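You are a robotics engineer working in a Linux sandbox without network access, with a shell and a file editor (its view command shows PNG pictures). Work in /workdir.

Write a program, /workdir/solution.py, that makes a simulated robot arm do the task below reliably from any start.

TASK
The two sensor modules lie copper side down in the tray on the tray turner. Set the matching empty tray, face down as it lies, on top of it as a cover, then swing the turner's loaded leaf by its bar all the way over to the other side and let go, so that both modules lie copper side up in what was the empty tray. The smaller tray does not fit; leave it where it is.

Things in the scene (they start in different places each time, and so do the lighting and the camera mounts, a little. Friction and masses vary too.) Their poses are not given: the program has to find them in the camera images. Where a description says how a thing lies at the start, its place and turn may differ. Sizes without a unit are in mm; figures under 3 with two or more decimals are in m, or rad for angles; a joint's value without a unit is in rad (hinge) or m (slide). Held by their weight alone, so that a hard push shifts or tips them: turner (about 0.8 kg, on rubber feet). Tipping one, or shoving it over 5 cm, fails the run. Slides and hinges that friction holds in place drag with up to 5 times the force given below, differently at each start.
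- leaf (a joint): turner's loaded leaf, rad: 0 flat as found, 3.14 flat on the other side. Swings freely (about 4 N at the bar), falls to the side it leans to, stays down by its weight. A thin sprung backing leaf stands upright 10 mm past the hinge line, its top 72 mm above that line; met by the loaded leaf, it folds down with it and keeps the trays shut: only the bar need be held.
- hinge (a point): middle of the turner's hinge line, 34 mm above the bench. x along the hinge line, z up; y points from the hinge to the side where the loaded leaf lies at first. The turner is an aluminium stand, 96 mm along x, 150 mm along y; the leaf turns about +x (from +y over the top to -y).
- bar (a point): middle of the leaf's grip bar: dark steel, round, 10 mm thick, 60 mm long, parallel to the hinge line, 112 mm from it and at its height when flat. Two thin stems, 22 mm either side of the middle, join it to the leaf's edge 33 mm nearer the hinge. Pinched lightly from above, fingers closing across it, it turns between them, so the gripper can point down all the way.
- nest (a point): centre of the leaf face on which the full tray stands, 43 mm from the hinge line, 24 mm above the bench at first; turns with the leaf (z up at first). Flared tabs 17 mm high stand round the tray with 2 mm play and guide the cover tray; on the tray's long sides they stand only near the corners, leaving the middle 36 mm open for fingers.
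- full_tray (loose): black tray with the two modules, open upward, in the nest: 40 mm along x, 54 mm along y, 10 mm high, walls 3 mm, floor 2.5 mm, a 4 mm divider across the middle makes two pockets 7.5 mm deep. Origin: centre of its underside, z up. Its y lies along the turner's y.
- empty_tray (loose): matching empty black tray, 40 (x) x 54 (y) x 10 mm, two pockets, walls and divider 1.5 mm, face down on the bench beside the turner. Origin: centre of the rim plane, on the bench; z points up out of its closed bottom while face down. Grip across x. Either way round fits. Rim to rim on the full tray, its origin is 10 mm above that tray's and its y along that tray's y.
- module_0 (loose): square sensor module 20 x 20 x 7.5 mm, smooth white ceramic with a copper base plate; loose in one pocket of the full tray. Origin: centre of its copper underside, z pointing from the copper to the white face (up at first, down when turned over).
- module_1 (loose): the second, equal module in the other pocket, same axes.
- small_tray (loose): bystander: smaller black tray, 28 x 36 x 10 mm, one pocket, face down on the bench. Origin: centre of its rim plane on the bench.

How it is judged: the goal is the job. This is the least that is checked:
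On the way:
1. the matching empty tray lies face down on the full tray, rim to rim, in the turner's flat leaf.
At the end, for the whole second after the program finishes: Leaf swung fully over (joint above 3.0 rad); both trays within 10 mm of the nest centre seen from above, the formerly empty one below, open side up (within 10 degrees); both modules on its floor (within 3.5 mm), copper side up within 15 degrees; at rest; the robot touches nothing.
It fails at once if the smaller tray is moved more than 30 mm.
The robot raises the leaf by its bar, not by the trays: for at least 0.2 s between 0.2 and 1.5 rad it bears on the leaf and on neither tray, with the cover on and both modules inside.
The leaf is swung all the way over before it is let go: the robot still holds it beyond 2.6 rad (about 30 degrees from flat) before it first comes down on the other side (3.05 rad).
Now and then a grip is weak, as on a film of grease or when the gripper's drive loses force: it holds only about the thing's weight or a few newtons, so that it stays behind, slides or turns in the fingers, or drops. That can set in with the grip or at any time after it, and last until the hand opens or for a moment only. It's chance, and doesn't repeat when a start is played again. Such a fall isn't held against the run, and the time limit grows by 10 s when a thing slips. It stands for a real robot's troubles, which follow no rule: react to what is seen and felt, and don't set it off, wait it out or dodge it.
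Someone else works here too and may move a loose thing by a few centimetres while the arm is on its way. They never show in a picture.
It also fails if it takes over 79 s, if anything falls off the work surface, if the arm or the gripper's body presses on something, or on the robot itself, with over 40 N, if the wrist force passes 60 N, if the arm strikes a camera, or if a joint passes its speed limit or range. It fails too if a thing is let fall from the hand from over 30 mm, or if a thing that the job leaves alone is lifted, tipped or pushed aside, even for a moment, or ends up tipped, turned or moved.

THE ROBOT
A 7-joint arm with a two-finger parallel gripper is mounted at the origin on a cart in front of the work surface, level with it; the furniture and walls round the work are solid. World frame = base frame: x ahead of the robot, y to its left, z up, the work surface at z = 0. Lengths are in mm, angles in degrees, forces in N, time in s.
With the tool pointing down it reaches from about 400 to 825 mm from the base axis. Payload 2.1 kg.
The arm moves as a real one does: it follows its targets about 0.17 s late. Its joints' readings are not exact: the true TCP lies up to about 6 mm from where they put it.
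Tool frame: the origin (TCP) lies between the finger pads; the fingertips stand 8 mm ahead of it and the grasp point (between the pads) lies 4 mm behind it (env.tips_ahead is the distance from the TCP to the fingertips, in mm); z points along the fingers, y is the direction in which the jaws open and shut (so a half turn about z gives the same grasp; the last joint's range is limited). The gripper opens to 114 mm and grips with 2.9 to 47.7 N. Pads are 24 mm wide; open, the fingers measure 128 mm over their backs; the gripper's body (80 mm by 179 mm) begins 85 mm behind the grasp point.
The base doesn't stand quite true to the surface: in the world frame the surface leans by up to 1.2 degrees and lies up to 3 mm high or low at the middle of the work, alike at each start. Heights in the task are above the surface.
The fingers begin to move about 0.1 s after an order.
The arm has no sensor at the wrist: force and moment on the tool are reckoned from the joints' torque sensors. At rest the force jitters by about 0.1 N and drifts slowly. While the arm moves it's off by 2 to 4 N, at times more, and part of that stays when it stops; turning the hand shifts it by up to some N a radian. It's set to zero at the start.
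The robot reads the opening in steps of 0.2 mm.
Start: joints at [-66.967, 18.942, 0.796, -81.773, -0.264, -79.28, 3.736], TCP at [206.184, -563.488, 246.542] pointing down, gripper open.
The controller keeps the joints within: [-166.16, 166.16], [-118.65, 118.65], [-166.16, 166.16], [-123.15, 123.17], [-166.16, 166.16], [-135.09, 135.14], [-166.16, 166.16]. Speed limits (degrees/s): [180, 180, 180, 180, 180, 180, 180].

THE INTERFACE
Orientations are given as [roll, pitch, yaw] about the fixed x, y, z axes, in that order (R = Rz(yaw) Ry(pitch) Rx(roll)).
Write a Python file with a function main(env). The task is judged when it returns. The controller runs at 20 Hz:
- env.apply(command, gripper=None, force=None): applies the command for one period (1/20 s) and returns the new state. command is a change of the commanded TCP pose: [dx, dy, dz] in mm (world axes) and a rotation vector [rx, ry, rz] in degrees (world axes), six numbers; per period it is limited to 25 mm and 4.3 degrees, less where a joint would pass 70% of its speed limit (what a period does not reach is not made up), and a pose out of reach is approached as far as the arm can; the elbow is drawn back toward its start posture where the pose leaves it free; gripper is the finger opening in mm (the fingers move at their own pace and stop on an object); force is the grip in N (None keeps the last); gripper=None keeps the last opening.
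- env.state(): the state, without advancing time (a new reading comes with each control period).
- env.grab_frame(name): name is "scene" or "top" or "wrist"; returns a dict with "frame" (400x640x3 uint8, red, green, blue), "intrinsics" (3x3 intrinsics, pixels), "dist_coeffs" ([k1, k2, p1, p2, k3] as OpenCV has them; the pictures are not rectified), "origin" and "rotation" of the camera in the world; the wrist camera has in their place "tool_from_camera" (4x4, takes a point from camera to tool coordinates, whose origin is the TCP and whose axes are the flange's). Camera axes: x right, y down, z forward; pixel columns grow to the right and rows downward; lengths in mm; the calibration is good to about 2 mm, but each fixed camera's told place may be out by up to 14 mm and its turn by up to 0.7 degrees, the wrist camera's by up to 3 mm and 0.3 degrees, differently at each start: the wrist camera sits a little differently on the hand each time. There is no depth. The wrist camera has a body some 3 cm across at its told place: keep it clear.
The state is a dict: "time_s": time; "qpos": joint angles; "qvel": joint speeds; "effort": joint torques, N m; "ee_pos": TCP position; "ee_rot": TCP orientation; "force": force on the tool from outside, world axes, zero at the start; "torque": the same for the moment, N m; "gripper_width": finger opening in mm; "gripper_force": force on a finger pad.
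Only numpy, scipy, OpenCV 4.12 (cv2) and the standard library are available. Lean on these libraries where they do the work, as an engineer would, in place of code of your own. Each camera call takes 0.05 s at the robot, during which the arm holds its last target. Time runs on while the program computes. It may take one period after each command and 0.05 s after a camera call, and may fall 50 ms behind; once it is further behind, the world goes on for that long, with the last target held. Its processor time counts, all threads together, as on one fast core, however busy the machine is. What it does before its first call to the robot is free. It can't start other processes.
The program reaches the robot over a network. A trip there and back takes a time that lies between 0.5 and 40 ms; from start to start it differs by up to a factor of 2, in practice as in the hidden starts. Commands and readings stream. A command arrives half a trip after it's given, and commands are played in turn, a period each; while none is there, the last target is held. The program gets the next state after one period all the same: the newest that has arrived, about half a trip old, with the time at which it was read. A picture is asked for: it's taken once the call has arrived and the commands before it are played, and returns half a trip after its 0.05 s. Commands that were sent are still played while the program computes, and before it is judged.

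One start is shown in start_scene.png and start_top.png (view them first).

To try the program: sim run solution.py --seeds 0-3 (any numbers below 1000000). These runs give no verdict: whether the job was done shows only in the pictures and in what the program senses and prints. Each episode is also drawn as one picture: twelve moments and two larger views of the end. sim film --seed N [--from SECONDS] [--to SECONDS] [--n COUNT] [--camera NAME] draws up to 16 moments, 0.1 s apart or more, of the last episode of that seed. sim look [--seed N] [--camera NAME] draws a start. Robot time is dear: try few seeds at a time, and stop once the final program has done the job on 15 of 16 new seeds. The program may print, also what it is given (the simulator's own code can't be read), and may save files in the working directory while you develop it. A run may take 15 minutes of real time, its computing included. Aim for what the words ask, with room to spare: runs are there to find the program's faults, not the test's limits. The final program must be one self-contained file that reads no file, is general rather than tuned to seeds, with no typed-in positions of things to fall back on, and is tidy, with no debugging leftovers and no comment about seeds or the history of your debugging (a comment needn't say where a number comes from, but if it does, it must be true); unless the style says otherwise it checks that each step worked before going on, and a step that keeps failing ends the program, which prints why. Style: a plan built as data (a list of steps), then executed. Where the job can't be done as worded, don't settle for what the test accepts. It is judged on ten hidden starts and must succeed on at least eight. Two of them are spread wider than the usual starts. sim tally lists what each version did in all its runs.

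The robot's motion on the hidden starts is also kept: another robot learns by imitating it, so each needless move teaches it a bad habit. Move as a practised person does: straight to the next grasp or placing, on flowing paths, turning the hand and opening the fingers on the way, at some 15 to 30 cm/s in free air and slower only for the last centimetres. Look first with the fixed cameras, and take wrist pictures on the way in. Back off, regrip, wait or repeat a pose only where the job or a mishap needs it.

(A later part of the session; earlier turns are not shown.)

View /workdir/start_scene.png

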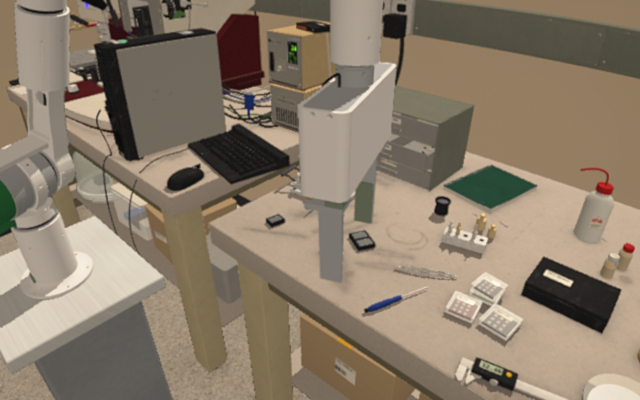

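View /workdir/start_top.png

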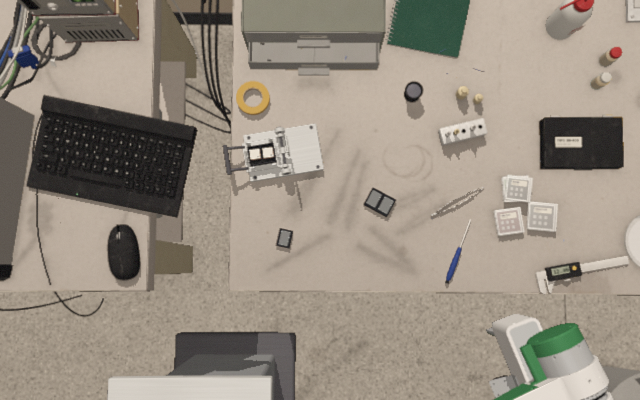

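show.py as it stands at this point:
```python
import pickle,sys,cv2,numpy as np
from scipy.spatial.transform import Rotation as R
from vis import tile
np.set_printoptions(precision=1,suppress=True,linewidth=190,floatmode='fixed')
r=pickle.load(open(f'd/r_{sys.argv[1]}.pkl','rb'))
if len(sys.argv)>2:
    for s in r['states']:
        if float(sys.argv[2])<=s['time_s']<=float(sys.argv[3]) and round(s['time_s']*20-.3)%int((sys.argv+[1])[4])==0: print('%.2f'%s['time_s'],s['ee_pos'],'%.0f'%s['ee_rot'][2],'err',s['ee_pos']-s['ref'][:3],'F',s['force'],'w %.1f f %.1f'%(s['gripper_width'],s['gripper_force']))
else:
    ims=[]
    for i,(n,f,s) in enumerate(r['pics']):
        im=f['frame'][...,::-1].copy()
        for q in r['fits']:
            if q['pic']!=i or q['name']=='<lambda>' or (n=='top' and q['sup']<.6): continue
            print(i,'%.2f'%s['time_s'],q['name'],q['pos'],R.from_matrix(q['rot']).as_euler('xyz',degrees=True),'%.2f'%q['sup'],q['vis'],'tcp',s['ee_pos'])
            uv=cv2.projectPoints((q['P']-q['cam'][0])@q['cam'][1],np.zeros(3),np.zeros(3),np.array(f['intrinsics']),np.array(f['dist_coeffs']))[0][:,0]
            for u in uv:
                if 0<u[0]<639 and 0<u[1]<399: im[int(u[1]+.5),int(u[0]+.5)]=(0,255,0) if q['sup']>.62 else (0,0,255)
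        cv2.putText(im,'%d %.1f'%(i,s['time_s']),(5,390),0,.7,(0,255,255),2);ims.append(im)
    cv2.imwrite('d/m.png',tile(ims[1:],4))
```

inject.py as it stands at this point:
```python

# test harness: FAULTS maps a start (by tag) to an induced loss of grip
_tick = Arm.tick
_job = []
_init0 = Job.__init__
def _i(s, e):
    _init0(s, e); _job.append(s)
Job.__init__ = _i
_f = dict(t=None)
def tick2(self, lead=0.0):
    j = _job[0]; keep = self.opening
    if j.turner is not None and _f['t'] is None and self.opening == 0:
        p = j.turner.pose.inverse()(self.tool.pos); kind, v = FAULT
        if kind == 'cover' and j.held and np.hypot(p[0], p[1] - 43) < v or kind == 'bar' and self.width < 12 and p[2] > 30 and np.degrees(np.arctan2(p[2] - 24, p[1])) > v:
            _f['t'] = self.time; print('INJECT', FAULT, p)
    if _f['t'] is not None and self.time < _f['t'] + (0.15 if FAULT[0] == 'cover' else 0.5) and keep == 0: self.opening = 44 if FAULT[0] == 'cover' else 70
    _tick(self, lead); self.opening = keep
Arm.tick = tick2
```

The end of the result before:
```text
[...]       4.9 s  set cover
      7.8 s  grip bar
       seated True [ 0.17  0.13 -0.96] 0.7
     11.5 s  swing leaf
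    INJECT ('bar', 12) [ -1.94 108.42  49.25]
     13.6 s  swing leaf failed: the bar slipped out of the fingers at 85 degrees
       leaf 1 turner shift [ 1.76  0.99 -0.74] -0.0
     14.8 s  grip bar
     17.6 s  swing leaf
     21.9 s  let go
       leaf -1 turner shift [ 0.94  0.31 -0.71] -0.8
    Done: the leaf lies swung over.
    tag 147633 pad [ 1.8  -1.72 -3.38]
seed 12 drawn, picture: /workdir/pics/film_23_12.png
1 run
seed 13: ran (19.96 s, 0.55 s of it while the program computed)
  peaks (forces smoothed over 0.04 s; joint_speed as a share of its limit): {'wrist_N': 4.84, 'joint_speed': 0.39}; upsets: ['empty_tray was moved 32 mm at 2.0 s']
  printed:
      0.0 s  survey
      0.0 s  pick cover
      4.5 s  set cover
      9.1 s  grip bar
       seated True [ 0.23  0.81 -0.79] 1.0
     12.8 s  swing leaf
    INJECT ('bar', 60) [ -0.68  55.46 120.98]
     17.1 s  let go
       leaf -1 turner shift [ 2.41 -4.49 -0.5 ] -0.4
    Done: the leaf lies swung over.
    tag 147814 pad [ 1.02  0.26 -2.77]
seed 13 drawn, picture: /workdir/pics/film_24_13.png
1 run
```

```bash
cd /workdir; python3 show.py 147814 | sed -n 8,48p; python3 show.py 147814 4.4 9.2 3;  python3 show.py 144902 | sed -n '/^7 /,/^14 /p'
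sed -i 's/kind == .cover. and j.held and/kind == "cover" and j.held and p[2] > 55 and/; s/else 0.5) and keep/else 1.1) and keep/; s/else 70/else 110/' inject.py
inj(){ (cat solution.py; echo "FAULT=('$2',$3)"; cat inject.py tail.py) > dev.py; sim run dev.py --seeds $1; }
inj 9 cover 150; inj 13 bar 35
```

View /workdir/d/m.png

```text
2 2.52 turner_outline [ 589.3 -160.5    0.9] [0.0 0.0 2.1] 0.00 0 tcp [ 512.8 -438.8  170.7]
2 2.52 cover_outline [ 520.8 -441.1    1.0] [  0.0   0.1 -11.1] 0.13 142 tcp [ 512.8 -438.8  170.7]
2 2.52 cover_outline [ 505.9 -463.2    1.8] [ -0.1   0.0 -10.7] 1.00 142 tcp [ 512.8 -438.8  170.7]
2 2.52 cover_outline [ 510.3 -439.2    0.5] [ 0.0 -0.0 -9.9] 0.42 142 tcp [ 512.8 -438.8  170.7]
3 2.96 turner_outline [ 589.3 -160.5    0.9] [0.0 0.0 2.1] 0.00 0 tcp [ 518.8 -443.4   95.4]
3 2.96 cover_outline [ 506.2 -462.9    1.1] [ -0.1   0.0 -10.7] 1.00 142 tcp [ 518.8 -443.4   95.4]
4 3.63 turner_outline [ 589.3 -160.5    0.9] [0.0 0.0 2.1] 0.00 0 tcp [ 506.0 -463.7   46.7]
4 3.63 cover_outline [ 506.9 -462.3   -0.3] [ -0.2   0.1 -10.7] 1.00 142 tcp [ 506.0 -463.7   46.7]
5 5.71 cover_outline [ 520.9 -412.5  125.9] [-0.5 -0.2 -9.2] 0.94 113 tcp [ 523.4 -399.2  138.8]
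5 5.71 turner_outline [ 589.3 -160.5    0.9] [0.0 0.0 2.1] 0.00 0 tcp [ 523.4 -399.2  138.8]
6 6.29 cover_outline [ 553.8 -268.0  128.7] [-0.3  0.1 -3.6] 0.90 113 tcp [ 556.6 -254.1  140.3]
6 6.29 turner_outline [ 592.7 -157.1   -1.5] [0.0 0.0 1.0] 0.64 34 tcp [ 556.6 -254.1  140.3]
7 6.67 cover_outline [ 574.2 -176.8  128.6] [-0.4  0.1  0.2] 0.80 113 tcp [ 577.4 -163.3  140.1]
7 6.67 cover_outline [ 574.2 -176.5  128.0] [-0.3 -0.4  0.1] 0.82 113 tcp [ 577.4 -163.3  140.1]
7 6.67 turner_outline [ 591.8 -157.5    0.3] [1.0 0.2 1.4] 0.95 88 tcp [ 577.4 -163.3  140.1]
7 6.67 full_tray_outline [ 590.9 -115.2   35.0] [1.0 0.2 1.3] 0.02 1 tcp [ 577.4 -163.3  140.1]
8 7.60 cover_outline [ 590.7 -115.1   66.5] [-0.5  0.2  1.2] 0.85 112 tcp [ 590.7 -115.5   74.2]
8 7.60 turner_outline [ 590.5 -159.5    1.8] [0.8 0.6 1.2] 0.89 162 tcp [ 590.7 -115.5   74.2]
8 7.60 full_tray_outline [ 590.0 -116.6   36.4] [0.8 0.6 1.3] 0.38 19 tcp [ 590.7 -115.5   74.2]
9 8.32 cover_outline [ 590.3 -116.3   51.6] [-0.5  0.1  1.3] 0.85 113 tcp [ 590.1 -116.9   61.7]
9 8.32 turner_outline [ 590.6 -159.4    2.0] [1.1 0.6 1.2] 0.96 134 tcp [ 590.1 -116.9   61.7]
9 8.32 full_tray_outline [ 590.2 -116.6   36.7] [1.1 0.6 1.3] 0.30 15 tcp [ 590.1 -116.9   61.7]
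10 10.31 bare_turner_outline [ 590.1 -159.5    2.1] [0.7 0.5 1.6] 0.94 159 tcp [591.5 -93.6  72.9]
10 10.31 stacked_cover_outline [ 589.5 -115.8   35.9] [ 0.7 -0.6  1.7] 1.00 106 tcp [591.5 -93.6  72.9]
10 10.31 stacked_cover_outline [ 589.5 -115.8   35.9] [ 0.7 -0.6  1.7] 1.00 106 tcp [591.5 -93.6  72.9]
11 11.29 bare_turner_outline [ 588.4 -161.2    2.3] [0.6 0.1 1.1] 0.88 138 tcp [588.4 -50.4  71.3]
11 11.29 stacked_cover_outline [ 588.0 -117.8   35.9] [ 0.2 -1.4  1.5] 0.99 99 tcp [588.4 -50.4  71.3]
11 11.29 stacked_cover_outline [ 588.0 -117.8   35.9] [ 0.2 -1.4  1.5] 0.99 99 tcp [588.4 -50.4  71.3]
12 11.93 bare_turner_outline [ 588.3 -161.3    1.9] [0.2 0.0 1.1] 0.96 137 tcp [586.0 -49.1  53.9]
12 11.93 stacked_cover_outline [ 587.7 -117.9   35.1] [ 0.2 -0.9  1.6] 1.00 98 tcp [586.0 -49.1  53.9]
12 11.93 stacked_cover_outline [ 587.7 -117.9   35.1] [ 0.2 -0.9  1.6] 1.00 98 tcp [586.0 -49.1  53.9]
13 16.15 held_bar_outline [ 593.4 -266.5   86.2] [0.2 0.0 1.1] 0.28 14 tcp [ 589.2 -269.5   62.3]
14 18.53 outline [ 590.7 -165.8    1.4] [ 0.7 -0.3  0.7] 0.78 152 tcp [ 588.2 -280.2   73.2]
14 18.53 outline [ 580.7 -166.2    6.5] [ 0.1 -0.1  0.8] 0.34 149 tcp [ 588.2 -280.2   73.2]
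4.53 [ 506.8 -462.7   11.1] -101 err [-0.1 -0.4 -0.4] F [2.1 2.3 2.1] w 39.8 f 12.0
4.68 [ 506.8 -462.7   11.1] -101 err [-0.1 -0.4 -0.4] F [2.0 2.3 2.3] w 39.8 f 12.0
4.83 [ 506.9 -462.4   11.2] -101 err [ 0.0 -0.2 -2.4] F [2.3 2.1 0.7] w 39.8 f 12.0
4.98 [ 503.4 -459.5   24.1] -101 err [-3.5  2.8 -4.9] F [ 1.6  2.6 -1.1] w 39.8 f 12.0
5.13 [ 506.9 -462.3   53.3] -101 err [-0.1 -0.5 -4.4] F [ 1.7  2.6 -0.9] w 39.8 f 12.0
5.28 [ 507.5 -459.2   84.0] -101 err [-0.5 -1.7 -4.8] F [ 2.0  2.7 -0.0] w 39.8 f 12.0
5.43 [ 508.5 -449.7  112.9] -100 err [-2.3 -4.2 -5.6] F [ 1.4  1.8 -0.6] w 39.8 f 12.0
5.58 [ 516.1 -427.2  133.8] -99 err [ 0.3 -3.4 -2.7] F [1.4 1.4 0.5] w 39.8 f 12.0
5.86 [ 534.0 -364.7  139.9] -97 err [ 3.8 -1.5  0.0] F [2.1 1.2 0.5] w 39.8 f 12.0
6.01 [ 538.2 -329.0  140.1] -96 err [-0.8 -3.7  0.2] F [2.4 1.6 0.3] w 39.8 f 12.0
6.16 [ 549.3 -288.5  140.2] -94 err [ 1.4 -1.2  0.3] F [2.2 1.5 0.7] w 39.8 f 12.0
6.44 [ 566.5 -218.8  140.2] -91 err [ 1.7 -3.1  0.3] F [2.4 0.7 0.5] w 39.8 f 12.0
6.59 [ 572.3 -184.8  140.2] -90 err [-0.8 -4.7  0.2] F [ 1.7  2.3 -0.9] w 39.8 f 12.0
6.78 [ 582.0 -146.7  140.0] -88 err [ 1.0 -0.7  0.1] F [ 0.4  1.1 -0.4] w 39.8 f 12.0
6.92 [ 585.3 -131.0  138.4] -88 err [-0.0 -2.6  0.3] F [1.5 2.2 0.1] w 39.8 f 12.0
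7.08 [ 589.2 -119.3  129.5] -88 err [ 0.3 -0.5  1.6] F [2.5 2.2 0.7] w 39.8 f 12.0
7.22 [ 590.7 -115.6  112.8] -88 err [-0.1  0.1  1.6] F [1.2 1.8 0.2] w 39.8 f 12.0
7.38 [ 590.8 -115.6   95.0] -89 err [-0.0 -0.1  1.2] F [1.8 1.5 1.2] w 39.8 f 12.0
7.53 [ 590.7 -115.6   79.6] -89 err [-0.2 -0.1  1.7] F [1.5 1.7 1.2] w 39.8 f 12.0
7.65 [ 590.7 -115.4   71.9] -89 err [-0.2  0.2  1.2] F [1.8 1.9 0.7] w 39.8 f 12.0
7.80 [ 591.0 -115.3   69.4] -89 err [0.1 0.2 0.2] F [2.0 2.2 1.0] w 39.8 f 12.0
7.95 [ 590.8 -116.0   68.9] -89 err [ 0.4  0.3 -0.6] F [1.6 2.6 0.8] w 39.8 f 12.0
8.10 [ 590.4 -116.7   67.3] -89 err [ 0.3  0.4 -0.8] F [0.8 1.8 1.5] w 39.8 f 12.0
8.25 [ 590.2 -116.9   63.9] -89 err [ 0.1  0.2 -0.5] F [1.5 2.0 1.0] w 39.8 f 12.0
8.43 [ 589.9 -116.9   59.0] -89 err [-0.1  0.2 -0.5] F [2.8 1.8 0.6] w 39.8 f 12.0
8.57 [ 590.0 -117.0   55.2] -89 err [-0.1  0.1 -0.1] F [2.4 2.2 1.2] w 39.8 f 12.0
8.72 [ 590.0 -117.1   51.8] -89 err [-0.1  0.1  0.0] F [2.1 0.8 1.2] w 39.8 f 12.0
8.88 [ 590.0 -117.2   49.6] -89 err [-0.1  0.0  0.0] F [1.1 1.6 1.0] w 39.8 f 12.0
9.03 [ 590.1 -117.2   49.4] -88 err [-0.0  0.0  0.4] F [0.8 2.0 5.0] w 39.8 f 12.0
9.18 [ 590.2 -117.2   48.4] -89 err [ 0.1 -0.0 -0.7] F [1.0 1.8 1.3] w 50.0 f 0.0
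7 9.72 cover_outline [ 628.5 -271.7   39.8] [  3.4   6.9 -26.0] 0.81 142 tcp [ 632.5 -275.4   72.9]
8 10.40 cover_outline [ 628.6 -271.9   38.9] [  3.7   7.0 -26.2] 0.82 142 tcp [ 630.0 -275.9   87.7]
9 11.78 cover_outline [ 628.1 -275.7   46.6] [  2.1   4.7 -29.9] 0.88 112 tcp [ 627.1 -280.4   60.7]
9 11.78 turner_outline [ 609.0 -309.4   -0.2] [  0.6   0.4 -33.8] 0.87 100 tcp [ 627.1 -280.4   60.7]
9 11.78 full_tray_outline [ 633.0 -274.0   34.2] [  0.6   0.4 -34.0] 0.00 0 tcp [ 627.1 -280.4   60.7]
10 12.02 cover_outline [ 632.8 -272.4   53.2] [  0.4   0.8 -34.0] 0.95 112 tcp [ 629.9 -277.3   65.3]
10 12.02 turner_outline [ 609.1 -310.2   -0.5] [  0.9   0.6 -33.9] 0.95 137 tcp [ 629.9 -277.3   65.3]
10 12.02 full_tray_outline [ 633.3 -275.1   34.2] [  0.9   0.6 -34.0] 0.38 19 tcp [ 629.9 -277.3   65.3]
11 12.75 cover_outline [ 634.7 -274.7   53.6] [  0.1  -0.4 -33.8] 0.97 112 tcp [ 632.1 -278.7   63.3]
11 12.75 turner_outline [ 608.9 -310.0   -1.0] [  1.0   0.7 -33.8] 0.94 135 tcp [ 632.1 -278.7   63.3]
11 12.75 full_tray_outline [ 633.2 -275.1   33.7] [  1.0   0.7 -33.9] 0.34 17 tcp [ 632.1 -278.7   63.3]
12 14.73 bare_turner_outline [ 608.1 -309.7   -0.4] [  0.7   0.7 -33.4] 0.79 161 tcp [ 646.3 -260.2   70.1]
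12 14.73 stacked_cover_outline [ 633.6 -274.5   33.7] [  0.4   0.4 -33.6] 0.99 105 tcp [ 646.3 -260.2   70.1]
12 14.73 stacked_cover_outline [ 633.6 -274.5   33.7] [  0.4   0.4 -33.6] 0.99 105 tcp [ 646.3 -260.2   70.1]
13 15.72 bare_turner_outline [ 605.6 -310.3    0.1] [  0.5   0.5 -33.9] 0.86 138 tcp [ 670.8 -219.8   69.0]
13 15.72 stacked_cover_outline [ 631.5 -275.5   34.1] [ -0.3  -0.2 -33.6] 0.98 101 tcp [ 670.8 -219.8   69.0]
13 15.72 stacked_cover_outline [ 631.5 -275.5   34.1] [ -0.3  -0.2 -33.6] 0.98 101 tcp [ 670.8 -219.8   69.0]
14 16.35 bare_turner_outline [ 605.4 -310.3   -0.1] [  0.2   0.3 -34.0] 0.92 137 tcp [ 669.1 -217.5   53.5]
seed 9: ran (30.17 s, 0.56 s of it while the program computed)
  peaks (forces smoothed over 0.04 s; joint_speed as a share of its limit): {'wrist_N': 10.84, 'joint_speed': 0.4}; upsets: ['empty_tray was moved 22 mm at 2.3 s']
  printed:
      0.0 s  survey
      0.0 s  pick cover
      4.4 s  set cover
    INJECT ('cover', 150) [-115.29   12.15   67.84]
      6.1 s  set cover failed: the tray slipped out of the fingers
       seated False [ 0.56 -2.83 -1.86] 2.2
      7.9 s  pick cover
     16.6 s  set cover
     19.3 s  grip bar
     23.0 s  swing leaf
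     27.4 s  let go
       leaf -1 turner shift [ 2.07  0.92 -0.11] -1.2
    Done: the leaf lies swung over.
    tag 148274 pad [ 1.07 -0.04 -2.47]
seed 9 drawn, picture: /workdir/pics/film_25_9.png
1 run
seed 13: ran (18.97 s, 0.57 s of it while the program computed)
  peaks (forces smoothed over 0.04 s; joint_speed as a share of its limit): {'wrist_N': 14.28, 'joint_speed': 0.39}; upsets: ['empty_tray was moved 32 mm at 2.0 s']
  printed:
      0.0 s  survey
      0.0 s  pick cover
      4.5 s  set cover
      9.1 s  grip bar
       seated True [ 0.26  0.8  -0.68] 1.2
     12.8 s  swing leaf
    INJECT ('bar', 35) [-1.06 90.9  89.19]
     16.3 s  swing leaf failed: the bar slipped out of the fingers at 164 degrees
       leaf -1 turner shift [ 2.61  1.83 -0.34] -0.3
    Done: the leaf lies swung over.
    tag 147814 pad [ 1.01  0.24 -2.39]
seed 13 drawn, picture: /workdir/pics/film_26_13.png
1 run
```

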